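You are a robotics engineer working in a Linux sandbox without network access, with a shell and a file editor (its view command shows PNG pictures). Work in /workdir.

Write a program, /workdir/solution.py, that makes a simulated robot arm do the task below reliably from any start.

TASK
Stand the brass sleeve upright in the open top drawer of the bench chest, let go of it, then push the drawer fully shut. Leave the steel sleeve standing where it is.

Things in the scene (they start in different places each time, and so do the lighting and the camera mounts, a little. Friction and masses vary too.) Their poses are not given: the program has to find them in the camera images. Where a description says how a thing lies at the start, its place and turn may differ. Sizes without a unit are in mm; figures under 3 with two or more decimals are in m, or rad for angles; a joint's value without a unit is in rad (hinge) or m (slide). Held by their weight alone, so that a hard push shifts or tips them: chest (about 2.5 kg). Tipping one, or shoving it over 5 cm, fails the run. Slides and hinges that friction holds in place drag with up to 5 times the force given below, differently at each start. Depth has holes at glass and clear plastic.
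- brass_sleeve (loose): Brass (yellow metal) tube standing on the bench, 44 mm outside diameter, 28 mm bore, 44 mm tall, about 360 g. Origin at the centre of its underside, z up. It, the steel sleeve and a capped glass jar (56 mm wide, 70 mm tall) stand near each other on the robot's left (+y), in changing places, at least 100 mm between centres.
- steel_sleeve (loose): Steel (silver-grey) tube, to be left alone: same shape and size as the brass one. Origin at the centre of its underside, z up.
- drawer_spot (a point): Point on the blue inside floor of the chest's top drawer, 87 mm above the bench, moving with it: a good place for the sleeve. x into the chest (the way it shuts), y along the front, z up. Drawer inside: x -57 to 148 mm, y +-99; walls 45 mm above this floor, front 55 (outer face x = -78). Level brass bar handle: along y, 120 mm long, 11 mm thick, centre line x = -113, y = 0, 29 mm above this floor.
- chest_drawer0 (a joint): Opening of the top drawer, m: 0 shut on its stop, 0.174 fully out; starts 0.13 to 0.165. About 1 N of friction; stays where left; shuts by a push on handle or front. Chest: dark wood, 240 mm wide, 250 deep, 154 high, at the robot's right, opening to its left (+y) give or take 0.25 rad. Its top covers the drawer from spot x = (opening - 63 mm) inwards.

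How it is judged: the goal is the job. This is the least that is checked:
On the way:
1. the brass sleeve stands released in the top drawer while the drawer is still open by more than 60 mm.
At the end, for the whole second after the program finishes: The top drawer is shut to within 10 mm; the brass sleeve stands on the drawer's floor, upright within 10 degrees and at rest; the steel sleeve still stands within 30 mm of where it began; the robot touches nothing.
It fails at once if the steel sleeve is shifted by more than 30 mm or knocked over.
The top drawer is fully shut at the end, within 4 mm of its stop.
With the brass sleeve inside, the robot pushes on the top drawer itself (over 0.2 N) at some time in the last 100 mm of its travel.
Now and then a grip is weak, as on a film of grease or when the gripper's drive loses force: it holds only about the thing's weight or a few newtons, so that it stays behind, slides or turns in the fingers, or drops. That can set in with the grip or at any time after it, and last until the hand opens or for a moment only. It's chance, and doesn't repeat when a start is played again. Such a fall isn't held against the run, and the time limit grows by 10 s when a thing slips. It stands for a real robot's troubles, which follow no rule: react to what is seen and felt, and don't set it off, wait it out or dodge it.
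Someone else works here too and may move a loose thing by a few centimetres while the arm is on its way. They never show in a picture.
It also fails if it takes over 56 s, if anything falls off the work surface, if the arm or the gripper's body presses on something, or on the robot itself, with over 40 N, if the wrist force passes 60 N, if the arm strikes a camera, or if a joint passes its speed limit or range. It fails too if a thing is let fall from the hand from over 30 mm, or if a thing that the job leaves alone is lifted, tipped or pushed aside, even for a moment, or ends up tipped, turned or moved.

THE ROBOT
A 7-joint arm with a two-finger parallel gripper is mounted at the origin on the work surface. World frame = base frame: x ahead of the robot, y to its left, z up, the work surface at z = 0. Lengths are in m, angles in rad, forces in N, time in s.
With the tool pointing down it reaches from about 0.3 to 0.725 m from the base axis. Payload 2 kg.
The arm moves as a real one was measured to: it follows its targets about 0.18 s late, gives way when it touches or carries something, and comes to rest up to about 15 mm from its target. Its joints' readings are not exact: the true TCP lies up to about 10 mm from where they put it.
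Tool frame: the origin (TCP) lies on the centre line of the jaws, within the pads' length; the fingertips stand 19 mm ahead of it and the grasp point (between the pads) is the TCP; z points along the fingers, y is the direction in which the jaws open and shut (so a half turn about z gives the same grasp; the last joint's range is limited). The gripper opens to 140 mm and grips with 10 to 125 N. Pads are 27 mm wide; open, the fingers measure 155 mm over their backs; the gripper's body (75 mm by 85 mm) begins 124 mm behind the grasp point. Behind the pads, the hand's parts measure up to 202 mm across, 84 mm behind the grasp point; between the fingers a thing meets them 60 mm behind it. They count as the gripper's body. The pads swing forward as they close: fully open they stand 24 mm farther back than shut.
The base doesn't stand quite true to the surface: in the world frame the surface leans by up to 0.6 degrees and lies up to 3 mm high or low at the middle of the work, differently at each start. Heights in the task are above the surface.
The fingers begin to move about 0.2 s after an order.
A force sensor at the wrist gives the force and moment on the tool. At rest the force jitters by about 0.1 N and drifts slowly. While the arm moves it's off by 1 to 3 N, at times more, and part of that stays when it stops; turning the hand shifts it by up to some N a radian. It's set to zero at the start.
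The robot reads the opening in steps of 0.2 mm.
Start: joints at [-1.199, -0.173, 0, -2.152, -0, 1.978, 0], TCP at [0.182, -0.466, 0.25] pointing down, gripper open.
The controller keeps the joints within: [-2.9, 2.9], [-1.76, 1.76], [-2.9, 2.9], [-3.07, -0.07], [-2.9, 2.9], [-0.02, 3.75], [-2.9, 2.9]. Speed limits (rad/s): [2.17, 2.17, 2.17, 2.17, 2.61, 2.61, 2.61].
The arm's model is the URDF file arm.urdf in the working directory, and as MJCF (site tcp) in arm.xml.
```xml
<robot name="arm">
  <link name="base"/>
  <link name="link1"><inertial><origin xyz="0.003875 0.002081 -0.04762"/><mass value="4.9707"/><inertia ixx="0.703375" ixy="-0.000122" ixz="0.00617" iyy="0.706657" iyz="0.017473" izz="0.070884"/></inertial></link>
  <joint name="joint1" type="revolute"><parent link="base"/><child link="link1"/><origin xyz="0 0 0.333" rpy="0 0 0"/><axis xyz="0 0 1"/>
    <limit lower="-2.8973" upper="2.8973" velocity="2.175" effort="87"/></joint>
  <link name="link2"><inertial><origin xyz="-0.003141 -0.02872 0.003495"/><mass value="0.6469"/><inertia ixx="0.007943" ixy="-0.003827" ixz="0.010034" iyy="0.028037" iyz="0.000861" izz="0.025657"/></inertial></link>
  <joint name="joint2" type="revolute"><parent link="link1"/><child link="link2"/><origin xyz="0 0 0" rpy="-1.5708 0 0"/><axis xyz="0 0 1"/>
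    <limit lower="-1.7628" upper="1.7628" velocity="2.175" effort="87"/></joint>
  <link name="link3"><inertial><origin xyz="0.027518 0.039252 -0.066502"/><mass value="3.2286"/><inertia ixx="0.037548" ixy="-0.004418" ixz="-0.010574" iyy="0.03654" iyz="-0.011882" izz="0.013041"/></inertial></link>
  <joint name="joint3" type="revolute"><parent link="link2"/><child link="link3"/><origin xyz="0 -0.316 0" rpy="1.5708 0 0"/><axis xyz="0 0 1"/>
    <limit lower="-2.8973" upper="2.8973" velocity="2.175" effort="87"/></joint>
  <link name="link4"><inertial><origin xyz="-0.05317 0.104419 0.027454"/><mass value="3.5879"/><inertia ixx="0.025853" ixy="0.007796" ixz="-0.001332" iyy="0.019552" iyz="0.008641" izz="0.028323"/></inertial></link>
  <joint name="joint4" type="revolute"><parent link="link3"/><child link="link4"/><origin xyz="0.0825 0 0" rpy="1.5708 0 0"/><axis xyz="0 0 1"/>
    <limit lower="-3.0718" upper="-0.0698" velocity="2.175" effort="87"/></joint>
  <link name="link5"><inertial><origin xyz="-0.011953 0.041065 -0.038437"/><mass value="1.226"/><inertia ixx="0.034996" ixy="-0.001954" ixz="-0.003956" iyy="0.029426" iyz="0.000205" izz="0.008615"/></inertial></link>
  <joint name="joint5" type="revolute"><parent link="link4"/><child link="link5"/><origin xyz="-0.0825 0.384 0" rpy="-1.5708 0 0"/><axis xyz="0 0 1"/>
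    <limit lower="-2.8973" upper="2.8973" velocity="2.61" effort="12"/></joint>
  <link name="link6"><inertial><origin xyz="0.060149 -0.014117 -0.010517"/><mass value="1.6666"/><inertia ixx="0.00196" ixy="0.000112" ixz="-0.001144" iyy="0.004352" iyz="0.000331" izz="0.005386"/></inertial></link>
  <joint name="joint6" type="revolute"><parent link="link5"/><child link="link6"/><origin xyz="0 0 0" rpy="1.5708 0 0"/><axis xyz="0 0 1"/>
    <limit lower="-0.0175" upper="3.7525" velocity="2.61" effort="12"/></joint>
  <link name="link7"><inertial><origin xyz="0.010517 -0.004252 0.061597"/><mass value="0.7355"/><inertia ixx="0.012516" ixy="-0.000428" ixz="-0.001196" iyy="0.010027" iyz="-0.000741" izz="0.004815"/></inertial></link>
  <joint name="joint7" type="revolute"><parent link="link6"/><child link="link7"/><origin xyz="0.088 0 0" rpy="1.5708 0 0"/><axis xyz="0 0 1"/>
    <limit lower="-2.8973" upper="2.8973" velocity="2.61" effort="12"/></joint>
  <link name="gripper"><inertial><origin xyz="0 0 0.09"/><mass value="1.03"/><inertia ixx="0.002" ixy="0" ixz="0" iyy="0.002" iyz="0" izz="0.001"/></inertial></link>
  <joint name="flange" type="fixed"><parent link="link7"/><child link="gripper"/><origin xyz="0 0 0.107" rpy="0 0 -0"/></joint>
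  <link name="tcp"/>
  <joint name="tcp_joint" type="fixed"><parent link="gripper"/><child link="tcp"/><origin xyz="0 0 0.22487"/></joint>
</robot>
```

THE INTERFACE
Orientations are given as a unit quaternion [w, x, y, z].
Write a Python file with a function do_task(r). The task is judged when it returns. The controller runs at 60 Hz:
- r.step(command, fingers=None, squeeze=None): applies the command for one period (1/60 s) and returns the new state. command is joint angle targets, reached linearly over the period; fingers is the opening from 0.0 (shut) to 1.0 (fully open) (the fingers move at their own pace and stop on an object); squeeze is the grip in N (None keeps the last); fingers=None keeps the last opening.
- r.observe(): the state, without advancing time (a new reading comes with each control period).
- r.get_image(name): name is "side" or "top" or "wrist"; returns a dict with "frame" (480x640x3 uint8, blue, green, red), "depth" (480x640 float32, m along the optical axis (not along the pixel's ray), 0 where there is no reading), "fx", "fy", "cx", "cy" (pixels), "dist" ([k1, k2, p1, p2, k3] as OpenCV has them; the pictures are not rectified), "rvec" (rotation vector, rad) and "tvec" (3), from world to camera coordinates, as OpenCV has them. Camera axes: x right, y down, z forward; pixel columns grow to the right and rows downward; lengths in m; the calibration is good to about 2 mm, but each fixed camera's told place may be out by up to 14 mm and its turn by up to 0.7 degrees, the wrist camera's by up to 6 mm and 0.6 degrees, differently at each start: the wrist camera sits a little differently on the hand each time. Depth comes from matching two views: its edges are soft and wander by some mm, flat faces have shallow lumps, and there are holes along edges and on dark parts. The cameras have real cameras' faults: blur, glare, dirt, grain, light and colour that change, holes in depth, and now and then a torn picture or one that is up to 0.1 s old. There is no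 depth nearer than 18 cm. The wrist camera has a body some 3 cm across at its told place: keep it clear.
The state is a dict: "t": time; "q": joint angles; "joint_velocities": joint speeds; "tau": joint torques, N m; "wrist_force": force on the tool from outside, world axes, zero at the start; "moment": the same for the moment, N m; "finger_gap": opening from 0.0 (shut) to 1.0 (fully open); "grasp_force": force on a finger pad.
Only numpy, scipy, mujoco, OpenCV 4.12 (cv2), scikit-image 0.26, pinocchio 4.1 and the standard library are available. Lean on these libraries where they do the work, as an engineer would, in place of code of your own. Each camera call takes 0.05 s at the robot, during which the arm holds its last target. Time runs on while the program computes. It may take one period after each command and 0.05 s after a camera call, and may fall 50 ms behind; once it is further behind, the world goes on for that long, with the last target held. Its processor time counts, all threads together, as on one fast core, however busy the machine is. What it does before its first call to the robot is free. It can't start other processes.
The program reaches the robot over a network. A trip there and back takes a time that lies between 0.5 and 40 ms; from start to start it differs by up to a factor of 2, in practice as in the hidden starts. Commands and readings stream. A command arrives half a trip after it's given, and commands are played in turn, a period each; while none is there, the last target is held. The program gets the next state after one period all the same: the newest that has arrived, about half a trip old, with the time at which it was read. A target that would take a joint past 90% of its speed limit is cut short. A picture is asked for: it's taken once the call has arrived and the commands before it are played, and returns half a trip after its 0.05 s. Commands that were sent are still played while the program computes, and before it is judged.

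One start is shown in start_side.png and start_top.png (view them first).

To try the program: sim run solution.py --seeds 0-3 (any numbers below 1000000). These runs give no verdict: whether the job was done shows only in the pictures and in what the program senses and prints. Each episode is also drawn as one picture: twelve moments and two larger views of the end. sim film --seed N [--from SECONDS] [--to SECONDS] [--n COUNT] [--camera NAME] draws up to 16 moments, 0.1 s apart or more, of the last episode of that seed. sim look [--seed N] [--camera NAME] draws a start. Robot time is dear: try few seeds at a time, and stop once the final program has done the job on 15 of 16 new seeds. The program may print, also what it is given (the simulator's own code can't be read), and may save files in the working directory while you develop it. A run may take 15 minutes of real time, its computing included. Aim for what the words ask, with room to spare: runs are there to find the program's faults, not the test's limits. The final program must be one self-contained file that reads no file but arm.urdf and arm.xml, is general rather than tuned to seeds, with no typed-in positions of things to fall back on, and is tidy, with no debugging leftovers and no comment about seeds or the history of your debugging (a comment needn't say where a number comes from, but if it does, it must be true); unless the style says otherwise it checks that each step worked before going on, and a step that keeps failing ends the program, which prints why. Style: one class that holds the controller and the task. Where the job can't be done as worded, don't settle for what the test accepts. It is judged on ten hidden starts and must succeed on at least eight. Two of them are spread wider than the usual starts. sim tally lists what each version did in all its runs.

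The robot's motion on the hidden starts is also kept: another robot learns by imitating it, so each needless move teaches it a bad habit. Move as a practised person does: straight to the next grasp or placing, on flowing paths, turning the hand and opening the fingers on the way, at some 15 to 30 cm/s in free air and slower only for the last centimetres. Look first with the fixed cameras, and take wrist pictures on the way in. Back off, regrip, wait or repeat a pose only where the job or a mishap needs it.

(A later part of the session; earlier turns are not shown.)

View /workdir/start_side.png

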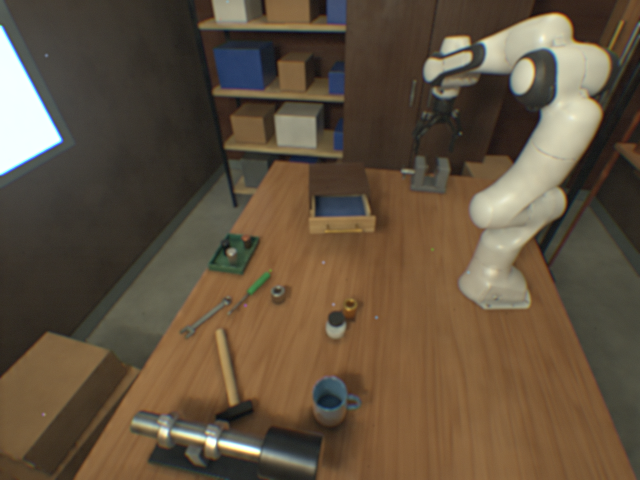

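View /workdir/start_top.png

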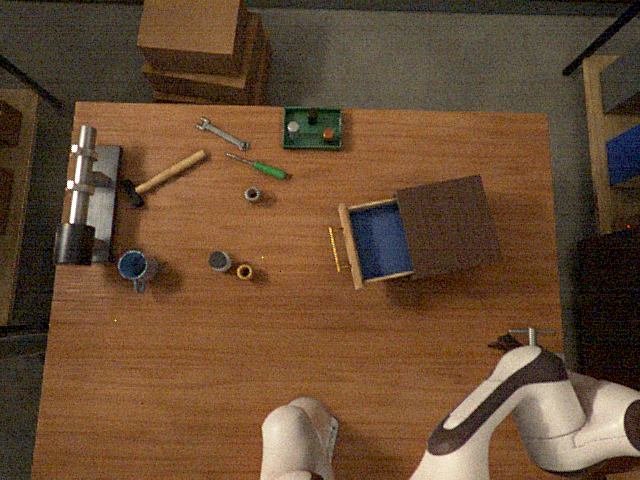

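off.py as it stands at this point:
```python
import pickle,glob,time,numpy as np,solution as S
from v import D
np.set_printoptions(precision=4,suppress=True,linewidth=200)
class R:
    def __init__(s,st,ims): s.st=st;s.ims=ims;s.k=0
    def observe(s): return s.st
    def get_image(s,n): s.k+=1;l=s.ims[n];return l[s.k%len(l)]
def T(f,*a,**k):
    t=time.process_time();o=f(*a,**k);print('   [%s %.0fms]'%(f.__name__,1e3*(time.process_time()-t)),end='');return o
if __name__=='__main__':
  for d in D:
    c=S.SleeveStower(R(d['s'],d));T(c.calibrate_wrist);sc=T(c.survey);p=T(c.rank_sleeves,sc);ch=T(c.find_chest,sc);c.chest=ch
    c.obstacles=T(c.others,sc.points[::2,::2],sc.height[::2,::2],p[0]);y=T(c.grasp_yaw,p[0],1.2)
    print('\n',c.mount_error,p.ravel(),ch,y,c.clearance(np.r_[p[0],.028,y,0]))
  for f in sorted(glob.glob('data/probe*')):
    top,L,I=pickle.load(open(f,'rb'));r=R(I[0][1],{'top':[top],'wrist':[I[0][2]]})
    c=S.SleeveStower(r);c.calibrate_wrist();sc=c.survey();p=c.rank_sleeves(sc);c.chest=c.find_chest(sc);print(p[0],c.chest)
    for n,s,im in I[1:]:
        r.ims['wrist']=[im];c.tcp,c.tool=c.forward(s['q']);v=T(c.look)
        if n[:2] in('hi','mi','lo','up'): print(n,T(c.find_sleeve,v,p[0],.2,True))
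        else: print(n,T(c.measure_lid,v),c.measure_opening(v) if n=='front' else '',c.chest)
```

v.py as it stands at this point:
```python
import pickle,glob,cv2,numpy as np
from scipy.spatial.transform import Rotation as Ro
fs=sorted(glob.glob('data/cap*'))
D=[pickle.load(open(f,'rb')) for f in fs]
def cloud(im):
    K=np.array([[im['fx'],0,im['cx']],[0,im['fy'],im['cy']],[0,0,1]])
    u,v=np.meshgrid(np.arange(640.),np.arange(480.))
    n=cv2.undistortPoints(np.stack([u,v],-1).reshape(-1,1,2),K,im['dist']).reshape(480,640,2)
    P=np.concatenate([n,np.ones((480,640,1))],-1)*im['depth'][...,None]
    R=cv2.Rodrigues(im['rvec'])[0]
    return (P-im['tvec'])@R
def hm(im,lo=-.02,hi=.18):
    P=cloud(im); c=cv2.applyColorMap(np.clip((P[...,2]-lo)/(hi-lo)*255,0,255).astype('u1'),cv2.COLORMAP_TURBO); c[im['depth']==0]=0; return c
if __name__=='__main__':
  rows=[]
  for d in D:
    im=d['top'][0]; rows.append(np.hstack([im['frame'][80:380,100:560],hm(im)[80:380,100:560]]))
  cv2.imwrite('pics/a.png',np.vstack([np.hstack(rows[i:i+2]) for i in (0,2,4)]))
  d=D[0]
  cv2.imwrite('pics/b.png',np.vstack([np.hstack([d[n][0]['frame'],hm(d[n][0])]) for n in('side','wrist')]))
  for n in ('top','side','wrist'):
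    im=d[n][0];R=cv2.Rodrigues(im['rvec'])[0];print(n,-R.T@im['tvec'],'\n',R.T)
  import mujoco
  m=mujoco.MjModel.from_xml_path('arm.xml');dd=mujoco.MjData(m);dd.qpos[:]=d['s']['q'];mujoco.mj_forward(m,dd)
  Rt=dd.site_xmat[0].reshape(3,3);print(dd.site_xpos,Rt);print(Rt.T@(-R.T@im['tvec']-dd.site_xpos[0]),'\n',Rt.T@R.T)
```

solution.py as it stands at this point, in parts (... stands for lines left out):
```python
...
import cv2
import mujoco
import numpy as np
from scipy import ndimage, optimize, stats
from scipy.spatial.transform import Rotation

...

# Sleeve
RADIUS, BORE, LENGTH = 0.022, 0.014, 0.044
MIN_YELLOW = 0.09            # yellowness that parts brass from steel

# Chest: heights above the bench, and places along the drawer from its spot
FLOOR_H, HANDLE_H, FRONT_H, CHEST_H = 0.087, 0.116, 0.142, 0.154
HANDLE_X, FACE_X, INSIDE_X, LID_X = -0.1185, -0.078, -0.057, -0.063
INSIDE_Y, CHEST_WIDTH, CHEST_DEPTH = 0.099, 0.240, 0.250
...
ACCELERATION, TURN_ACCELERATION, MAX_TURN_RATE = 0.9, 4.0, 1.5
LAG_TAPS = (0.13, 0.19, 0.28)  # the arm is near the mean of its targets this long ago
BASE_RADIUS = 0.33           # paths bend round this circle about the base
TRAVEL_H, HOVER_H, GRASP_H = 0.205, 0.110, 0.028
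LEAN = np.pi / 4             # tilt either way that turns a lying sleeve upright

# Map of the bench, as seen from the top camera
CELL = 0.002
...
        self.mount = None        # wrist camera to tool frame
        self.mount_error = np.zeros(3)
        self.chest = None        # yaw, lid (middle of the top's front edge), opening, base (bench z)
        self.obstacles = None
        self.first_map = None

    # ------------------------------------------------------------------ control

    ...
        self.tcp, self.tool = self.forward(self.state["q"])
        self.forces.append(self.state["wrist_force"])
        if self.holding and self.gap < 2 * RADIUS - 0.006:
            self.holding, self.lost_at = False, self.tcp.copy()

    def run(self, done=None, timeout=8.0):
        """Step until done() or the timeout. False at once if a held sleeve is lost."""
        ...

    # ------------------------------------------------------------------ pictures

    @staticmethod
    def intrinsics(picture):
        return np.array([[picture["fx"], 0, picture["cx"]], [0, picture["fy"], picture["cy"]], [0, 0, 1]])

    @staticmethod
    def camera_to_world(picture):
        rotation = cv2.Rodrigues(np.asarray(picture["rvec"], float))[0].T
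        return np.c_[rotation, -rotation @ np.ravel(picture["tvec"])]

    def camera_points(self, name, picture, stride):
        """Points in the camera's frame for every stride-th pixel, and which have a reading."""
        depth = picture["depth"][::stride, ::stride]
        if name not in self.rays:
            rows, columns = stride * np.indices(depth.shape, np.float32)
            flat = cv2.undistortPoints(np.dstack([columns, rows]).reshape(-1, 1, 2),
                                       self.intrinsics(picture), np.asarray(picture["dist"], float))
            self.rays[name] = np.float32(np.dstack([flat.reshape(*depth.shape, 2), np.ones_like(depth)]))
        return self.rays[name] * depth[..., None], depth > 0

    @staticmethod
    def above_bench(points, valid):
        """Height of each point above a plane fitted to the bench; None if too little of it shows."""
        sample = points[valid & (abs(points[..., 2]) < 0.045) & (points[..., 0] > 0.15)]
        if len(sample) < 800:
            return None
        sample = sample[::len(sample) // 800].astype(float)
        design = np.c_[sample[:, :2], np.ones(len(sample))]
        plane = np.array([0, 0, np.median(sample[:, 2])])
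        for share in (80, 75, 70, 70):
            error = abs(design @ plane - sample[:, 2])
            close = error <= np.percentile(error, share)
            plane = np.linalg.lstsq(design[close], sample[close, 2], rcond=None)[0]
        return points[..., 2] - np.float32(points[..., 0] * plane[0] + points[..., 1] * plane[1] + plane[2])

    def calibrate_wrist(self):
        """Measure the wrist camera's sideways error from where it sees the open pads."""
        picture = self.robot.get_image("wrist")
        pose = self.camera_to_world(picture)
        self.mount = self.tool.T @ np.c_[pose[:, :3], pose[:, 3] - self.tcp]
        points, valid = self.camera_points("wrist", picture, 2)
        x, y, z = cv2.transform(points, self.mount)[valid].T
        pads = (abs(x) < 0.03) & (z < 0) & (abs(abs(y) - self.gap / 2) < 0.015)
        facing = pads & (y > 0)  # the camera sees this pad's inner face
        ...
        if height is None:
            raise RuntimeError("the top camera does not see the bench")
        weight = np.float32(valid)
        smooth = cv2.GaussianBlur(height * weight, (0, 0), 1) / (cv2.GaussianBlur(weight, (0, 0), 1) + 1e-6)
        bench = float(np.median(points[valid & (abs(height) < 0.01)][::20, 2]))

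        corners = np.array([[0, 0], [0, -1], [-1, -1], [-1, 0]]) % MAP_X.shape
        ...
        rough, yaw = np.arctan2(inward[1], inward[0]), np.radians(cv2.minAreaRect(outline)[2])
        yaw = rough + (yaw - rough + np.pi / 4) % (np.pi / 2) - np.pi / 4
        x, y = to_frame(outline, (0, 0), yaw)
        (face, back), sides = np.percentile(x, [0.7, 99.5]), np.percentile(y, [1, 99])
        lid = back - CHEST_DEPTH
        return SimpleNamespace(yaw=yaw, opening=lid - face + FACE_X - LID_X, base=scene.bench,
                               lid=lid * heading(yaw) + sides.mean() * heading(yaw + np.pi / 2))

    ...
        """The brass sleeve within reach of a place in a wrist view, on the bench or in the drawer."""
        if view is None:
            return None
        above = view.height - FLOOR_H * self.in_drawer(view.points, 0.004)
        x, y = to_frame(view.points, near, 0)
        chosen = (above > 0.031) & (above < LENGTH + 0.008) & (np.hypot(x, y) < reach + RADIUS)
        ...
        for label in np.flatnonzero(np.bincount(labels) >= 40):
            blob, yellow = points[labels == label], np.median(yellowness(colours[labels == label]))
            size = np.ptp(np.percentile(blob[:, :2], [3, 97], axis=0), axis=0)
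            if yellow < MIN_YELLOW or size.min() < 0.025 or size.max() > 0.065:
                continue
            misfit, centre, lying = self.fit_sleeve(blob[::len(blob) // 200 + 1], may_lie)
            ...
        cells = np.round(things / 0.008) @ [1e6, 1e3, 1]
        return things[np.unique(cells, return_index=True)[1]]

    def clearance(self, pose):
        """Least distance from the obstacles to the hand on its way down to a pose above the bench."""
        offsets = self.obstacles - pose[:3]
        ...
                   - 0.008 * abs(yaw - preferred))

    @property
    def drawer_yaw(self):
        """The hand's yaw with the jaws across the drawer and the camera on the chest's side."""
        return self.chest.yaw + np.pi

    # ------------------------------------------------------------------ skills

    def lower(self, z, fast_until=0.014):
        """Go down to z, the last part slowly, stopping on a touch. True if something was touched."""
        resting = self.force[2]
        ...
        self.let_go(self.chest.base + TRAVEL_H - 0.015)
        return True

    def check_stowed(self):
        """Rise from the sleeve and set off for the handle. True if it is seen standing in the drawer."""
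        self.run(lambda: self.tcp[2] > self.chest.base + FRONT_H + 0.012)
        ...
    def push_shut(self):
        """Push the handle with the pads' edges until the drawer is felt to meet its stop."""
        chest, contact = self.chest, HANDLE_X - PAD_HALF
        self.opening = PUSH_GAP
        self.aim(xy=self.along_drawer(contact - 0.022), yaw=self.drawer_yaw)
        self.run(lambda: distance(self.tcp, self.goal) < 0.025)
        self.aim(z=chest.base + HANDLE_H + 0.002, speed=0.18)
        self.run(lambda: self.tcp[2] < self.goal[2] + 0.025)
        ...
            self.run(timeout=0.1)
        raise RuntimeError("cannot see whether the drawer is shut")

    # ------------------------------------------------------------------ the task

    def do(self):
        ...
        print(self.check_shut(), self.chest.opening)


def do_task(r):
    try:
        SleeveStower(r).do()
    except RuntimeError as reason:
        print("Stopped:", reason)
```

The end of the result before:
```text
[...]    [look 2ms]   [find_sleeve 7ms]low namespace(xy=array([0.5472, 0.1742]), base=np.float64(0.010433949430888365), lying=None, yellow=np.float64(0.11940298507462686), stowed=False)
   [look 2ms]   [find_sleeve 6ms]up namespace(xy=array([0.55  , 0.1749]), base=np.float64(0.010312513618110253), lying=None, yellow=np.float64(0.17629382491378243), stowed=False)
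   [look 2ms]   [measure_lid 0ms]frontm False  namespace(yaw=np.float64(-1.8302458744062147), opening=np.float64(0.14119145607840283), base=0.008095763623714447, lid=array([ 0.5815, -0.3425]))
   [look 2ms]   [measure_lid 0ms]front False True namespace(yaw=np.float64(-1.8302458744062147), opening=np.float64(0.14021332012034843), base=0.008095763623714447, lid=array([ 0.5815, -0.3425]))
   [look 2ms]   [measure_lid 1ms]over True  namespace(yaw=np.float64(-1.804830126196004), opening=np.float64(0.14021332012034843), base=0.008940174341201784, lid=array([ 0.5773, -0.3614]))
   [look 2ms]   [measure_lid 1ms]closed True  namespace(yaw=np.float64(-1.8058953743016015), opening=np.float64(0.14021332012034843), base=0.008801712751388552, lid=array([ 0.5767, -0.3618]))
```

```bash
cd /workdir; cat > off2.py <<'E'
from off import *
import cv2
from solution import *
def plot(x,y,h):
    c=np.zeros((400,640,3),'u1');u=(320+x*1300).astype(int);v=(200+y*1300).astype(int);k=(u>0)&(u<639)&(v>0)&(v<399)
    col=cv2.applyColorMap(np.clip((h[k]-.07)/.1*255,0,255).astype('u1')[:,None],cv2.COLORMAP_TURBO)[:,0];o=np.argsort(h[k])
    for a in(0,1):
      for b in(0,1): c[v[k][o]+a,u[k][o]+b]=col[o]
    for t in range(-4,5): c[::4,320+t*65]=255
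    return c
V=[]
for f in sorted(glob.glob('data/probe*')):
    top,L,I=pickle.load(open(f,'rb'));r=R(I[0][1],{'top':[top],'wrist':[I[0][2]]})
    c=S.SleeveStower(r);c.calibrate_wrist();sc=c.survey();c.chest=c.find_chest(sc)
    k=sc.height>.05;V.append(plot(*to_frame(sc.points[k],c.chest.lid,c.chest.yaw),sc.height[k]))
    vs={}
    for n,s,im in I[1:]:
        r.ims['wrist']=[im];c.tcp,c.tool=c.forward(s['q']);vs[n]=c.look()
    c.measure_lid(vs['over']);c.measure_lid(vs['over']);c.measure_opening(vs['front']);print(c.chest)
    for n in('front','over'): V.append(plot(*to_frame(vs[n].points,c.chest.lid,c.chest.yaw),vs[n].height))
    S.MIN_YELLOW=-1
    for n in ('hi','up'):
      for p in([.62,.23],[.485,.25]): print(c.find_sleeve(vs[n],p,.03))
cv2.imwrite('pics/a.png',np.vstack([np.hstack(V[:3]),np.hstack(V[3:])]))
for d in D:
    c=S.SleeveStower(R(d['s'],d));scene=c.survey()
    height = np.minimum(scene.height_map, 0.06)
    rim = ring_mean(scene.colour_map, BORE, RADIUS - 0.001)
    bore = ring_mean(scene.colour_map, 0, BORE - 0.004)
    contrast = 1 - (bore.sum(axis=2) + 1) / (rim.sum(axis=2) + 1)
    raised = ring_mean(height, BORE, RADIUS);sur=ring_mean(np.clip(height, 0, 0.02), 0.032, 0.040)
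    sd=np.sqrt(ring_mean(height**2,BORE,RADIUS)-raised**2+1e-7)
    print()
    for p in c.rank_sleeves(scene):
        j,i=np.round((p-[.15,-.5])/CELL).astype(int)
        if sd[i,j]<.012 and sur[i,j]<.01:print(p,np.r_[contrast[i,j],raised[i,j],sur[i,j],sd[i,j],yellowness(rim[i,j])])
E
python3 off2.py
```

View /workdir/pics/a.png

```text
namespace(yaw=np.float64(-1.3342808739927943), opening=np.float64(0.14084764673598182), base=0.008010550498962404, lid=array([ 0.4664, -0.2408]))
namespace(xy=array([0.6303, 0.2323]), base=np.float64(0.00978262221065481), lying=None, yellow=np.float64(0.04733893557422969), stowed=False)
None
namespace(xy=array([0.6295, 0.2325]), base=np.float64(0.009223102648253285), lying=None, yellow=np.float64(0.05128205128205128), stowed=False)
None
namespace(yaw=np.float64(-1.8056039039643883), opening=np.float64(0.1596062213892095), base=0.008870436906814577, lid=array([ 0.5772, -0.3615]))
None
None
None
namespace(xy=array([0.4838, 0.2483]), base=np.float64(0.00949496421087536), lying=None, yellow=np.float64(0.01665308060456576), stowed=False)

[0.396 0.184] [0.8349 0.0238 0.0007 0.007  0.1727]
[0.656 0.52 ] [0.601  0.0205 0.0055 0.005  0.1362]
[0.524 0.136] [0.7857 0.025  0.0012 0.0062 0.0579]
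[ 0.888 -0.002] [0.5472 0.0145 0.0051 0.0107 0.0289]

[0.548 0.174] [0.6957 0.0282 0.0023 0.0034 0.1593]
[0.484 0.25 ] [0.3559 0.0246 0.0006 0.0057 0.0412]
[0.68  0.492] [0.2059 0.0207 0.0068 0.009  0.0506]

[0.372 0.274] [0.7208 0.0287 0.0015 0.0036 0.1407]
[0.722 0.192] [0.4047 0.0114 0.0031 0.0081 0.1119]
[0.656 0.54 ] [0.3289 0.0187 0.0079 0.0086 0.0691]
[0.706 0.148] [0.3748 0.0099 0.0034 0.0096 0.0965]
[0.61  0.242] [0.7847 0.0261 0.0017 0.0061 0.0253]
[0.688 0.346] [0.3266 0.0107 0.0043 0.0087 0.0919]
[0.574 0.59 ] [0.2857 0.0153 0.0056 0.0087 0.0533]
[0.454 0.59 ] [0.2783 0.0095 0.0018 0.0075 0.0652]
[0.758 0.588] [0.3074 0.0105 0.0039 0.0074 0.0479]

[0.336 0.312] [0.7332 0.0228 0.0009 0.0091 0.1738]
[0.642 0.516] [0.6084 0.0205 0.0075 0.0058 0.1238]
[0.664 0.17 ] [0.7079 0.0293 0.0013 0.004  0.0428]
[0.692 0.392] [0.3137 0.0112 0.0047 0.0098 0.119 ]

[0.698 0.094] [0.6434 0.0241 0.0009 0.0068 0.1205]
[0.426 0.166] [0.7121 0.0272 0.0007 0.0045 0.0056]
[0.73 0.2 ] [0.345  0.0107 0.0036 0.0089 0.0472]
[0.662 0.472] [0.3449 0.0158 0.0066 0.009  0.0055]

[0.6   0.158] [0.6447 0.0245 0.0016 0.0055 0.1847]
[0.632 0.508] [0.6094 0.0178 0.0062 0.007  0.1353]
[0.474 0.172] [0.6582 0.0226 0.0005 0.006  0.0411]
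```

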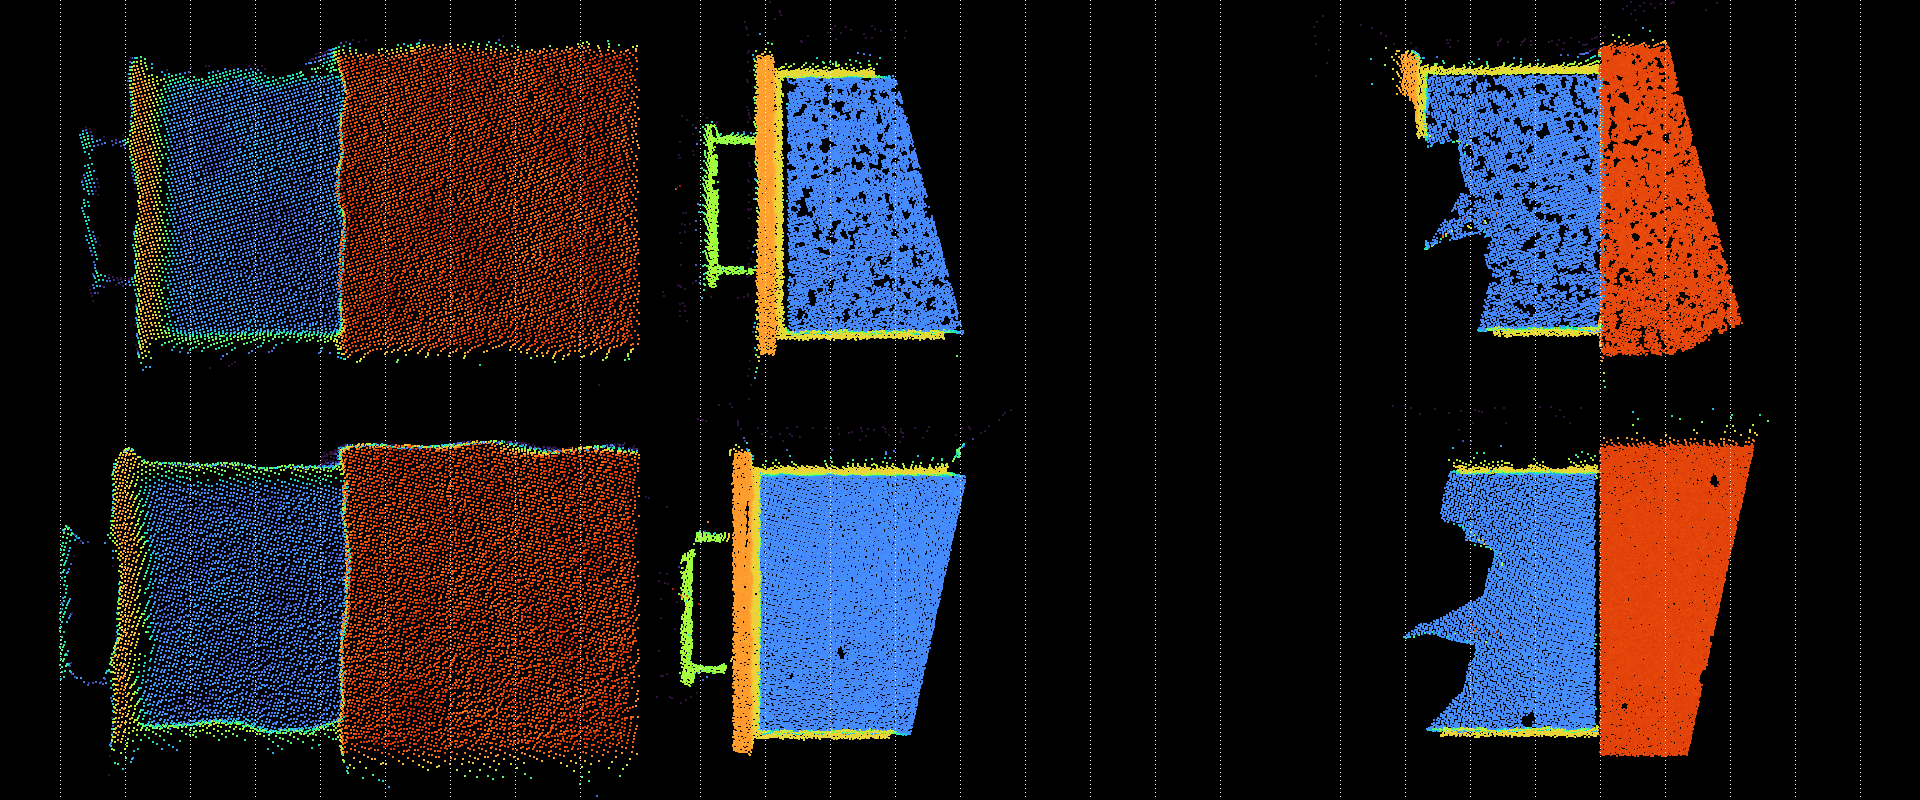

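```bash
cd /workdir; python3 - <<'E'
s=open('solution.py').read()
def rep(a,b):
    global s
    assert s.count(a)==1,(s.count(a),a); s=s.replace(a,b)
def between(a,b,new):
    global s
    i=s.index(a);j=s.index(b,i); s=s[:i]+new+s[j:]
rep("MIN_YELLOW = 0.09            # yellowness that parts brass from steel","MIN_YELLOW = 0.065           # yellowness that parts brass from steel")
rep("        self.obstacles = None\n        self.first_map = None\n","""        self.obstacles = None    # x, y and height of points on the other things on the bench
        self.min_yellow = MIN_YELLOW
        self.grip_height = GRASP_H
""")
rep("""        smooth = cv2.GaussianBlur(height * weight, (0, 0), 1) / (cv2.GaussianBlur(weight, (0, 0), 1) + 1e-6)
""","""        # Wide holes in the depth count as half a sleeve high, so that one cannot hide a sleeve.
        smooth = ((cv2.GaussianBlur(height * weight, (0, 0), 1) + 0.02 * LENGTH / 2)
                  / (cv2.GaussianBlur(weight, (0, 0), 1) + 0.02))
""")
between("        height = np.minimum(scene.height_map, 0.06)","    @staticmethod\n    def find_chest",'''        rim = ring_mean(scene.colour_map, BORE, RADIUS - 0.001)
        bore = ring_mean(scene.colour_map, 0, BORE - 0.004)
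        contrast = 1 - (bore.sum(axis=2) + 1) / (rim.sum(axis=2) + 1)
        raised = ring_mean(scene.height_map, BORE, RADIUS)
        around = ring_mean(np.clip(scene.height_map, 0, 0.02), 0.032, 0.040)
        score = np.minimum(contrast / 0.4, 1 + contrast / 20) * np.clip((raised - 2 * around) / 0.01 - 0.6, 0, 1)
        score *= (raised < 0.036) & (MAP_Y > -0.05)
        peaks = (score > 0.2) & (score == cv2.dilate(score, np.ones((25, 25), np.uint8)))
        merit = yellowness(rim[peaks]) * score[peaks]
        return np.c_[MAP_X[peaks], MAP_Y[peaks]][np.argsort(-merit)]

''')
rep("""        (face, back), sides = np.percentile(x, [0.7, 99.5]), np.percentile(y, [1, 99])
        lid = back - CHEST_DEPTH
""","""        face, sides = np.percentile(x, 0.7), np.percentile(y, [1, 99])
        lid = np.percentile(x[(x > face + 0.04) & (abs(y - sides.mean()) < 0.07)], 1)
""")
rep("self.in_drawer(view.points, 0.004)","self.in_drawer(view.points, 0.008)")
rep("if yellow < MIN_YELLOW or","if yellow < self.min_yellow or")
between("    @staticmethod\n    def others","    def clearance",'''    def others(self, points, height, sleeve_xy):
        """Points, as x, y and height above the bench, on things other than the chest and the sleeve."""
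        keep = (height > 0.016) & (height < CHEST_H + 0.02)
        things = np.c_[points[keep][:, :2], height[keep]]
        x, y = to_frame(things, self.along_drawer(0), self.chest.yaw)
        on_chest = (x > HANDLE_X - 0.015) & (abs(y) < CHEST_WIDTH / 2 + 0.02)
        things = things[~on_chest & (np.hypot(*to_frame(things, sleeve_xy, 0)) > RADIUS + 0.016)]
        cells = np.round(things / 0.008) @ [1e6, 1e3, 1]
        return things[np.unique(cells, return_index=True)[1]]

    def all_obstacles(self):
        """The things on the bench, and points along the upper edges of the chest and its drawer."""
        lid, half = LID_X + self.chest.opening, CHEST_WIDTH / 2
        edges = [((HANDLE_X, -0.06), (HANDLE_X, 0.06), HANDLE_H), ((lid, -half), (lid, half), CHEST_H)]
        edges += [((x, -half), (x, half), FRONT_H) for x in (FACE_X, INSIDE_X)]
        for side in (-1, 1):
            edges += [((FACE_X, side * y), (lid, side * y), WALL_H) for y in (INSIDE_Y, INSIDE_Y + 0.008)]
            edges += [((lid, side * half), (lid + CHEST_DEPTH, side * half), CHEST_H)]
        local = np.vstack([np.linspace((*a, h), (*b, h), 25) for a, b, h in edges])
        world = np.column_stack(to_frame(local, (0, 0), -self.chest.yaw)) + self.along_drawer(0)
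        return np.vstack([self.obstacles, np.c_[world, local[:, 2]]])

''')
rep("FLOOR_H, HANDLE_H, FRONT_H, CHEST_H = 0.087, 0.116, 0.142, 0.154","FLOOR_H, HANDLE_H, WALL_H, FRONT_H, CHEST_H = 0.087, 0.116, 0.132, 0.142, 0.154")
between("    def clearance","    @property\n    def drawer_yaw",'''    @staticmethod
    def clearance(obstacles, pose):
        """Least distance from obstacles to the hand as it comes down to a pose (z above the bench)."""
        offsets = obstacles - pose[:3]
        offsets = offsets[np.hypot(offsets[:, 0], offsets[:, 1]) < (0.4 if pose[4] else 0.15)]
        offsets = np.vstack([offsets, offsets[offsets[:, 2] > 0.05] - [0, 0, 0.05]])
        local = offsets @ hand_rotation(pose)
        return box_distance(abs(local[:, None] - HAND_BOXES[:, :3]) - HAND_BOXES[:, 3:]).min(initial=1.0)

    def best_yaw(self, xy, height, yaws, preferred):
        """Of the yaws for a grasp from above, the one nearest the preferred that leaves the hand room."""
        obstacles = self.all_obstacles()
        yaws = yaws[abs(np.arctan2(xy[1], xy[0]) - yaws) < 2.6]
        room = np.array([self.clearance(obstacles, np.r_[xy, height, yaw, 0]) for yaw in yaws])
        best = np.argmax(np.minimum(room, 0.035) - 0.008 * abs(yaws - preferred))
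        return yaws[best], room[best]

    def free_place(self, near):
        """An open place on the bench in easy reach, as near as may be to a given one."""
        places = np.array([radius * heading(angle) for radius in np.arange(0.42, 0.59, 0.04)
                           for angle in np.arange(0, 1.0, 0.07)])
        room = spatial.cKDTree(self.all_obstacles()[:, :2]).query(places)[0]
        room[to_frame(places, self.along_drawer(HANDLE_X), self.chest.yaw)[0] > 0] = 0
        return places[np.argmax(np.minimum(room, 0.13) - 0.1 * np.linalg.norm(places - near, axis=1))]

    def leaning_pose(self, xy, base, yaws, tilts):
        """The nearest free and reachable tilted pose that holds a sleeve standing or lying at xy."""
        obstacles = self.all_obstacles()
        poses = [np.r_[xy, RADIUS, yaw, tilt] for yaw in yaws for tilt in tilts]
        for pose in sorted(poses, key=lambda pose: np.linalg.norm(pose[3:] - self.pose[3:])):
            pose[:3] -= 0.010 * hand_rotation(pose)[:, 2]  # keeps the pads' corners off the bench
            if self.clearance(obstacles, pose) > 0.015:
                pose[2] += base
                if self.reachable(np.r_[pose[:2], base + TRAVEL_H, pose[3:]], pose):
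                    return pose
        return None

''')
rep("import ndimage, optimize, stats","import ndimage, optimize, spatial, stats")
rep("TRAVEL_H, HOVER_H, GRASP_H = 0.205, 0.110, 0.028\n","TRAVEL_H, HOVER_H, GRASP_H = 0.205, 0.110, 0.028\nHALF_TURN = np.radians(np.arange(-90, 91, 15))\n")
between("    def lower(","    def check_stowed",'''    def travel(self, xy, yaw=None, tilt=0.0):
        """Set off for a place, first rising clear of the chest's top."""
        self.trimming = True
        self.aim(z=self.chest.base + TRAVEL_H)
        kept = self.run(lambda: self.tcp[2] > self.chest.base + CHEST_H + 0.025)
        self.aim(xy=xy, yaw=yaw, tilt=tilt)
        return kept

    def lower(self, z):
        """Lower the sleeve, the last part slowly, until it is felt to land with the hand near z."""
        resting = self.force[2]
        self.aim(z=z + 0.008, speed=MEDIUM)
        self.run(lambda: self.pose[2] < z + 0.014 or self.force[2] > resting + 8)
        self.trimming = False
        self.aim(z=z - 0.02, speed=SLOW)
        self.run(lambda: self.force[2] > resting + 4 or self.pose[2] < z - 0.0195 or not self.holding, 3.0)
        landed = self.force[2] > resting + 4
        self.aim(z=max(self.pose[2], self.tcp[2] + self.pose[2] - self.tcp[2] + 0.005), speed=MEDIUM)
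        return landed

    def close_on_sleeve(self, z, base):
        """Go down to z and grip the sleeve that rests at the level base. True if it is held firmly."""
        resting = self.force[2]
        self.aim(z=z, speed=MEDIUM)
        self.run(lambda: self.tcp[2] < z + 0.009 or self.force[2] > resting + 10, timeout=3.0)
        if self.force[2] > resting + 10:
            self.halt()
            return self.mishap("the fingers met something on the way down")
        self.opening, self.trimming = 0.0, False
        self.run(lambda: self.state["grasp_force"] > 0.6 * SQUEEZE, timeout=0.9)
        self.holding = self.state["grasp_force"] > 0.6 * SQUEEZE and abs(self.gap - 2 * RADIUS) < 0.005
        self.grip_height = self.tcp[2] - base
        return self.holding or self.mishap("no firm grip on the sleeve")

    def let_go(self, z, gap=RELEASE_GAP):
        """Open the fingers and start rising to z."""
        self.holding, self.opening = False, gap
        self.run(lambda: self.gap > 2 * RADIUS + 0.008, timeout=1.5)
        self.trimming = True
        self.aim(z=z)

    def home_in(self, sleeve):
        """Come down over the standing sleeve, steered by wrist pictures. Where it is seen, or None."""
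        hover, previous, misses = sleeve.base + HOVER_H, None, 0
        by_chest = to_frame(sleeve.xy, self.along_drawer(HANDLE_X), self.chest.yaw)[0] > -0.1
        self.run(lambda: distance(self.pose, sleeve.xy) < (0.005 if by_chest else 0.07)
                 and abs(self.goal[3] - self.pose[3]) < (0.02 if by_chest else 0.4))
        self.aim(z=hover, speed=0.18)
        self.run(lambda: distance(self.tcp, sleeve.xy) < 0.025)
        for _ in range(20):
            view = self.look()
            seen = self.find_sleeve(view, sleeve.xy, 0.08)
            if seen is None:
                misses += 1
                if misses == 5:
                    return None
                self.aim(z=hover + 0.02 * (misses - 1), speed=MEDIUM)
            else:
                self.aim(xy=seen.xy, speed=MEDIUM)
                if distance(seen.xy, sleeve.xy) > 0.02:
                    self.avoid_neighbours(view, seen)
                steady = previous is not None and distance(seen.xy, previous.xy) < 0.006
                lined_up = distance(self.tcp, seen.xy) < 0.012 and abs(self.goal[3] - self.pose[3]) < 0.05
                if steady and lined_up and self.tcp[2] < hover + 0.025:
                    self.min_yellow = max(MIN_YELLOW, 0.45 * seen.yellow)
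                    return seen
                self.aim(z=seen.base + HOVER_H - (0.025 if lined_up else 0), speed=MEDIUM)
                sleeve = previous = seen
            self.run(timeout=0.25)
        return None

    def note_obstacles(self, view, sleeve):
        self.obstacles = np.vstack([self.others(self.obstacles, self.obstacles[:, 2], sleeve.xy),
                                    self.others(view.points, view.height, sleeve.xy)])

    def avoid_neighbours(self, view, sleeve):
        """Turn the hand if the sleeve is found where the fingers would have too little room."""
        self.note_obstacles(view, sleeve)
        yaw = self.goal[3]
        if self.clearance(self.all_obstacles(), np.r_[sleeve.xy, GRASP_H, yaw, 0]) < 0.012:
            self.aim(yaw=self.best_yaw(sleeve.xy, GRASP_H, yaw + HALF_TURN, yaw)[0])

    def pick(self, sleeve):
        """Take the standing sleeve from above. True if it is held."""
        nearby = distance(self.tcp, sleeve.xy) < 0.04
        preferred = self.pose[3] if nearby else self.drawer_yaw - 0.3
        yaw, room = self.best_yaw(sleeve.xy, GRASP_H, preferred + HALF_TURN, preferred)
        if room < 0:
            raise RuntimeError("the sleeve stands where the hand has no room")
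        self.opening = OPEN_GAP
        if nearby:
            self.aim(xy=sleeve.xy, yaw=yaw, tilt=0.0)
        else:
            self.travel(sleeve.xy, yaw)
        sleeve = self.home_in(sleeve)
        if sleeve is None:
            return self.mishap("no brass sleeve stands where it was expected")
        return self.close_on_sleeve(sleeve.base + GRASP_H, sleeve.base)

    def place(self):
        """Carry the held sleeve over and stand it in the drawer. True if it was let go there."""
        lifted = self.tcp[2] + 0.045
        if to_frame(self.tcp, self.along_drawer(HANDLE_X), self.chest.yaw)[0] > -0.08:
            lifted = self.chest.base + CHEST_H + 0.015
        self.trimming = True
        self.aim(z=self.chest.base + TRAVEL_H)
        if not self.run(lambda: self.tcp[2] > lifted):
            return False
        self.aim(xy=self.along_drawer(0), yaw=self.drawer_yaw)
        if not self.run(lambda: distance(self.tcp, self.goal) < 0.04):
            return False
        sightings = 0
        for _ in range(8):
            if self.measure_lid(self.look()):
                sightings += 1
                self.aim(xy=self.along_drawer(0), yaw=self.drawer_yaw, speed=MEDIUM)
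                if sightings > 1:
                    break
                self.aim(z=self.chest.base + CHEST_H + 0.005, speed=MEDIUM)
            if not self.run(timeout=0.25):
                return False
        else:
            raise RuntimeError("the wrist camera cannot find the chest")
        self.lower(self.chest.base + FLOOR_H + self.grip_height)
        if not self.holding:
            return False
        self.let_go(self.chest.base + TRAVEL_H - 0.015)
        return True

''')
between("    # ------------------------------------------------------------------ the task","def do_task",'''    # ------------------------------------------------------------------ mishaps

    def mishap(self, what):
        print(f"{self.state['t']:.1f} s: {what}")
        return False

    def watch(self):
        """The sleeve once wrist pictures from here show it at rest, or None."""
        previous, misses = None, 0
        for _ in range(16):
            view = self.look()
            self.measure_lid(view)
            seen = self.find_sleeve(view, self.tcp, 0.35, may_lie=True)
            misses += seen is None
            if misses == 2:
                break
            if seen and previous and distance(seen.xy, previous.xy) < 0.003:
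                self.note_obstacles(view, seen)
                return seen
            previous = seen
            self.run(timeout=0.2)
        return None

    def watch_over(self, xy):
        """Watch from above, with the place in the part of the picture that the fingers leave free."""
        self.travel(np.asarray(xy) + 0.05 * heading(self.goal[3]))
        self.run(lambda: self.arrived(0.01), timeout=4.0)
        return self.watch()

    def search(self, first_scene):
        """Find the sleeve again: under the hand, where it was lost, or else with the top camera."""
        lost_at = self.tcp.copy() if self.lost_at is None else self.lost_at
        self.lost_at = None
        self.aim(xy=self.pose[:2] + 0.15 * self.velocity[:2], yaw=self.pose[3])
        level = FLOOR_H if self.in_drawer(self.tcp, -0.05) else 0
        self.let_go(max(self.pose[2], self.chest.base + level + HOVER_H + 0.01), OPEN_GAP)
        self.run(lambda: self.arrived(0.01), timeout=2.0)
        sleeve = self.watch() or self.watch_over(lost_at[:2])
        if sleeve:
            return sleeve
        self.travel(BASE_RADIUS * heading(self.start[3]), self.start[3] + np.pi / 2)
        self.run(lambda: self.arrived(0.02))
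        scene = self.survey()
        risen = np.clip(scene.height_map - first_scene.height_map, 0, 0.03)
        risen = ring_mean(risen * (scene.height_map < FLOOR_H + LENGTH), 0, RADIUS)
        risen *= np.hypot(MAP_X, MAP_Y) > BASE_RADIUS - 0.05
        risen *= cv2.dilate(np.maximum(scene.height_map, first_scene.height_map), np.ones((31, 31))) < CHEST_H + 0.02
        new = [np.array([MAP_X.flat[risen.argmax()], MAP_Y.flat[risen.argmax()]])] if risen.max() > 0.01 else []
        for xy in [*new, *self.rank_sleeves(scene)[:2]]:
            if np.linalg.norm(xy) < 0.74:
                self.goal[3] = self.drawer_yaw
                sleeve = self.watch_over(xy)
                if sleeve:
                    return sleeve
        raise RuntimeError("the brass sleeve is nowhere to be seen within reach")

    def move_sleeve(self, sleeve, grasp, release):
        """Take the sleeve with the hand in one pose and set it on the bench in the one release() gives."""
        self.travel(grasp[:2], *grasp[3:])
        self.run(self.arrived, timeout=6.0)
        if not self.close_on_sleeve(grasp[2], sleeve.base):
            return
        pose = release()
        if not (self.travel(pose[:2], *pose[3:]) and self.run(lambda: self.arrived(0.012), timeout=6.0)):
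            return
        self.lower(pose[2])
        if self.holding:
            self.let_go(self.chest.base + TRAVEL_H, OPEN_GAP)
            self.travel(self.pose[:2])

    def stand_up(self, sleeve):
        """Right a lying sleeve by tilting the hand; where that has no room, first lay it in the open."""
        place = self.free_place(sleeve.xy)
        bench = sleeve.base - FLOOR_H * sleeve.stowed
        grasp = None if sleeve.stowed else self.leaning_pose(
            sleeve.xy, bench, sleeve.lying + np.pi * np.arange(-2, 3), (-LEAN, LEAN))
        if grasp is not None:
            def release():
                pose = self.leaning_pose(place, bench, grasp[3] + 2 * HALF_TURN, (-grasp[4],))
                if pose is None:
                    raise RuntimeError("there is no room to stand the sleeve up")
                return pose
        else:
            yaw, room = self.best_yaw(sleeve.xy, FLOOR_H * sleeve.stowed + GRASP_H,
                                      sleeve.lying + np.pi / 2 * np.arange(-4, 5), self.pose[3])
            if room < 0:
                raise RuntimeError("the sleeve lies where the hand has no room")
            grasp = np.r_[sleeve.xy, sleeve.base + GRASP_H, yaw, 0]

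            def release():
                return np.r_[place, bench + self.grip_height, yaw, 0]
        self.move_sleeve(sleeve, grasp, release)

    # ------------------------------------------------------------------ the task

    def first_look(self):
        """Survey the bench until the chest and a sleeve are both found."""
        for _ in range(3):
            scene = self.survey()
            self.chest, places = self.find_chest(scene), self.rank_sleeves(scene)
            if self.chest is not None and len(places):
                self.obstacles = self.others(scene.points[::2, ::2], scene.height[::2, ::2], places[0])
                return scene, SimpleNamespace(xy=places[0], base=scene.bench, lying=None, stowed=False)
        raise RuntimeError("the top camera does not show both the open drawer and a sleeve")

    def stow_sleeve(self):
        scene, sleeve = self.first_look()
        for _ in range(6):
            if sleeve.lying is not None:
                self.stand_up(sleeve)
            elif self.pick(sleeve) and self.place() and self.check_stowed():
                return
            sleeve = self.search(scene)
            if sleeve.stowed and sleeve.lying is None:
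                return
        raise RuntimeError("the sleeve could not be stood in the drawer")

    def shut_drawer(self):
        for _ in range(3):
            self.push_shut()
            if self.check_shut():
                return
            self.mishap(f"the drawer is still open by {1000 * self.chest.opening:.0f} mm")
        raise RuntimeError("the drawer does not shut")

    def do(self):
        try:
            self.calibrate_wrist()
            self.stow_sleeve()
            self.shut_drawer()
            print(f"Done: the sleeve is in and the drawer's gap measures {1000 * self.chest.opening:.1f} mm.")
        except RuntimeError as reason:
            self.halt()
            self.run(timeout=0.3)
            print(f"Stopped: {reason}.")


''')
s=s[:s.index("def do_task")]+"def do_task(r):\n    SleeveStower(r).do()\n"
rep("self.aim(z=max(self.pose[2], self.tcp[2] + self.pose[2] - self.tcp[2] + 0.005), speed=MEDIUM)","self.aim(z=self.pose[2] + 0.005, speed=MEDIUM)")
rep("""            self.holding, self.lost_at = False, self.tcp.copy()
""","""            self.holding, self.lost_at = self.mishap("the sleeve slipped from the fingers"), self.tcp.copy()
""")
rep("""        self.opening = PUSH_GAP
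        self.aim(xy=self.along_drawer(contact - 0.022), yaw=self.drawer_yaw)
""","""        self.opening = PUSH_GAP
        self.aim(xy=self.along_drawer(contact - 0.022), z=chest.base + TRAVEL_H - 0.015, yaw=self.drawer_yaw)
""")
open('solution.py','w').write(s)
E
cat > mk.py <<'E'
import sys
s=open('solution.py').read()
s=s[:s.index('def do_task')]+'''
import pickle,time,traceback
class Rec:
    def __init__(s,r): s.r=r;s.L=[];s.I=[];s.c=None
    def observe(s): return s.r.observe()
    def step(s,q,f=None,sq=None):
        st=s.r.step(q,f,sq);s.L.append((st,s.c.pose.copy(),s.c.trim.copy(),f,s.c.tag));return st
    def get_image(s,n):
        im=s.r.get_image(n);s.I.append((n,s.c.state,im,s.c.tag));return im
class Dev(SleeveStower):
    tag=''
def wrap(n,show):
    f=getattr(SleeveStower,n)
    def g(self,*a,**k):
        if not show: self.tag=n
        o=f(self,*a,**k)
        if show:
            if n=='find_sleeve': print('  %.2f find'%self.state['t'],self.tcp.round(3),o and (o.xy.round(4),round(o.base,4),o.lying,round(o.yellow,2),o.stowed))
            else: print('  %.2f'%self.state['t'],n,o,self.chest.lid.round(4),'yaw %.3f open %.4f base %.4f'%(self.chest.yaw,self.chest.opening,self.chest.base))
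        return o
    setattr(Dev,n,g)
for n in 'pick place lower let_go close_on_sleeve check_stowed push_shut check_shut search stand_up'.split(): wrap(n,0)
for n in 'find_sleeve measure_lid measure_opening'.split(): wrap(n,1)
'''+(open(sys.argv[1]).read() if len(sys.argv)>1 else '')+'''
def do_task(r):
    R=Rec(r);c=Dev(R);R.c=c
    try: c.do()
    except Exception: print(traceback.format_exc())
    finally:
        name='data/run_%d.pkl'%(time.time_ns()//1000%10**10);print(name,'t=%.1f'%c.state['t']);pickle.dump((R.L,R.I),open(name,'wb'))
'''
open('dev.py','w').write(s)
E
cat > lg.py <<'E'
import pickle,sys,numpy as np,mujoco,cv2
from v import hm
np.set_printoptions(precision=1,suppress=True,linewidth=200,floatmode='fixed')
m=mujoco.MjModel.from_xml_path('arm.xml');dd=mujoco.MjData(m)
def fk(q):
    dd.qpos[:]=q;mujoco.mj_kinematics(m,dd);return dd.site_xpos[0].copy()
L,I=pickle.load(open(sys.argv[1],'rb'));a,b,k=[float(x) for x in sys.argv[2:5]]
P=np.array([fk(l[0]['q']) for l in L]);t=np.array([l[0]['t'] for l in L])
for i in range(2,len(L)-1,int(k)):
    s,pose,trim,f,tag=L[i]
    if a<=s['t']<=b: print('%.2f %-8s'%(s['t'],tag[:8]),P[i]*1e3,'v%3.0f'%(1e3*np.linalg.norm(P[i+1]-P[i-2])/(t[i+1]-t[i-2]+1e-9)),'lead',(pose[:3]-P[i])*1e3,'trim',trim*1e3,'F',s['wrist_force'],'g %.1f %.0f'%(s['finger_gap']*140,s['grasp_force']))
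W=[(s,im,tag) for n,s,im,tag in I if n=='wrist' and a<=s['t']<=b][:12];T=[]
for s,im,tag in W:
    x=cv2.resize(np.hstack([im['frame'],hm(im)]),None,fx=.5,fy=.5,interpolation=cv2.INTER_AREA);cv2.putText(x,'%.2f %s'%(s['t'],tag),(5,20),0,.6,(255,255,255),2);T.append(x)
while len(T)%3 or not T:T.append(np.zeros((240,640,3),'u1'))
cv2.imwrite('pics/w.png',np.vstack([np.hstack(T[i:i+3]) for i in range(0,len(T),3)]))
E
cat > off3.py <<'E'
from off import *
for d in D:
    c=S.SleeveStower(R(d['s'],d));sc,sl=T(c.first_look);print(c.rank_sleeves(sc).ravel(),c.chest.opening,T(c.best_yaw,sl.xy,.028,1.3+S.HALF_TURN,1.3),c.free_place(sl.xy))
E
python3 off3.py; python3 mk.py; sim run dev.py --seeds 0-1
```

```text
   [first_look 136ms]   [best_yaw 2ms][ 0.396  0.184  0.668  0.198  0.524  0.136  0.734 -0.038  0.384  0.46   0.558 -0.044  0.636 -0.018  0.654  0.522  0.856  0.07   0.896  0.07   0.64   0.164  0.434  0.412] 0.15087788568056226 (np.float64(1.3), np.float64(0.05716259686411537)) [0.3835 0.1713]
   [first_look 126ms]   [best_yaw 2ms][0.548 0.174 0.656 0.222 0.484 0.25  0.324 0.48  0.856 0.036 0.898 0.064 0.376 0.408 0.386 0.496 0.4   0.456] 0.1583288426553126 (np.float64(1.0382006122008507), np.float64(0.028284700514166063)) [0.5347 0.0754]
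   [first_look 106ms]   [best_yaw 2ms][ 0.372  0.274  0.434  0.354  0.61   0.242  0.454 -0.026  0.376  0.442  0.876  0.01   0.828  0.08   0.332  0.508  0.408  0.52 ] 0.1400246825868086 (np.float64(1.3), np.float64(0.034768920358157956)) [0.3706 0.1977]
   [first_look 108ms]   [best_yaw 2ms][ 0.336  0.312  0.472  0.14   0.664  0.17   0.434  0.416  0.872  0.066  0.846  0.034  0.394  0.434  0.414  0.488  0.898 -0.01   0.46   0.468] 0.1326871941423322 (np.float64(1.3), np.float64(0.0967728201325188)) [0.3015 0.2924]
   [first_look 109ms]   [best_yaw 2ms][ 0.698  0.094  0.508  0.336  0.394  0.408  0.426  0.166  0.506  0.294  0.842  0.064  0.33   0.432  0.406  0.476  0.886 -0.004  0.368  0.49 ] 0.1322658846277115 (np.float64(1.3), np.float64(0.039717534133134294)) [0.5743 0.0809]
   [first_look 106ms]   [best_yaw 2ms][ 0.6    0.158  0.484  0.298  0.74  -0.05   0.474  0.172  0.488 -0.05   0.518  0.002  0.884  0.     0.592  0.024  0.838  0.072  0.41   0.444  0.344  0.45   0.376  0.494  0.42   0.478] 0.1501471050989439 (np.float64(1.3), np.float64(0.046787980383161114)) [0.3015 0.2924]
seed 0: ran (15.67 s, 0.08 s of it while the program computed)
  peaks (forces smoothed over 0.04 s; joint_speed as a share of its limit): {'wrist_N': 8.33, 'joint_speed': 0.33}
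  printed:
      3.42 find [0.537 0.153 0.181] (array([0.5488, 0.1732]), np.float64(0.0105), None, np.float64(0.12), False)
      3.67 find [0.546 0.167 0.14 ] (array([0.5483, 0.1733]), np.float64(0.0106), None, np.float64(0.11), False)
      7.43 measure_lid True [ 0.5785 -0.3607] yaw -1.807 open 0.1573 base 0.0094
      7.68 measure_lid True [ 0.5778 -0.3614] yaw -1.802 open 0.1573 base 0.0091
      9.90 find [ 0.602 -0.27   0.188] (array([ 0.6049, -0.272 ]), np.float64(0.0961), None, np.float64(0.16), True)
      14.30 measure_lid True [ 0.578 -0.364] yaw -1.815 open 0.0000 base 0.0087
      14.30 measure_opening True [ 0.578 -0.364] yaw -1.815 open -0.0004 base 0.0087
    Done: the sleeve is in and the drawer's gap measures -0.4 mm.
    data/run_3614385661.pkl t=14.3
seed 1: ran (16.77 s, 0.09 s of it while the program computed)
  peaks (forces smoothed over 0.04 s; joint_speed as a share of its limit): {'wrist_N': 7.97, 'joint_speed': 0.65}
  printed:
      3.51 find [0.369 0.25  0.176] (array([0.3932, 0.2599]), np.float64(0.0076), None, np.float64(0.26), False)
      3.76 find [0.373 0.268 0.134] (array([0.3923, 0.2608]), np.float64(0.0072), None, np.float64(0.25), False)
      4.01 find [0.384 0.266 0.119] (array([0.3922, 0.2601]), np.float64(0.007), None, np.float64(0.26), False)
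      4.26 find [0.393 0.261 0.118] (array([0.3922, 0.2593]), np.float64(0.007), None, np.float64(0.25), False)
      4.51 find [0.394 0.26  0.118] (array([0.392 , 0.2592]), np.float64(0.0068), None, np.float64(0.23), False)
      4.76 find [0.394 0.26  0.118] (array([0.3918, 0.2589]), np.float64(0.0071), None, np.float64(0.21), False)
      8.43 measure_lid True [ 0.467  -0.2395] yaw -1.342 open 0.1397 base 0.0079
      8.68 measure_lid True [ 0.467  -0.2406] yaw -1.343 open 0.1397 base 0.0079
      10.94 find [ 0.454 -0.167  0.187] (array([ 0.4544, -0.1663]), np.float64(0.0938), None, np.float64(0.22), True)
      15.41 measure_lid True [ 0.4673 -0.2411] yaw -1.346 open 0.0000 base 0.0074
      15.41 measure_opening True [ 0.4673 -0.2411] yaw -1.346 open -0.0005 base 0.0074
    Done: the sleeve is in and the drawer's gap measures -0.5 mm.
    data/run_3616138826.pkl t=15.4
seed 0 drawn, picture: /workdir/pics/film_10_0.png
seed 1 drawn, picture: /workdir/pics/film_10_1.png
2 run
```

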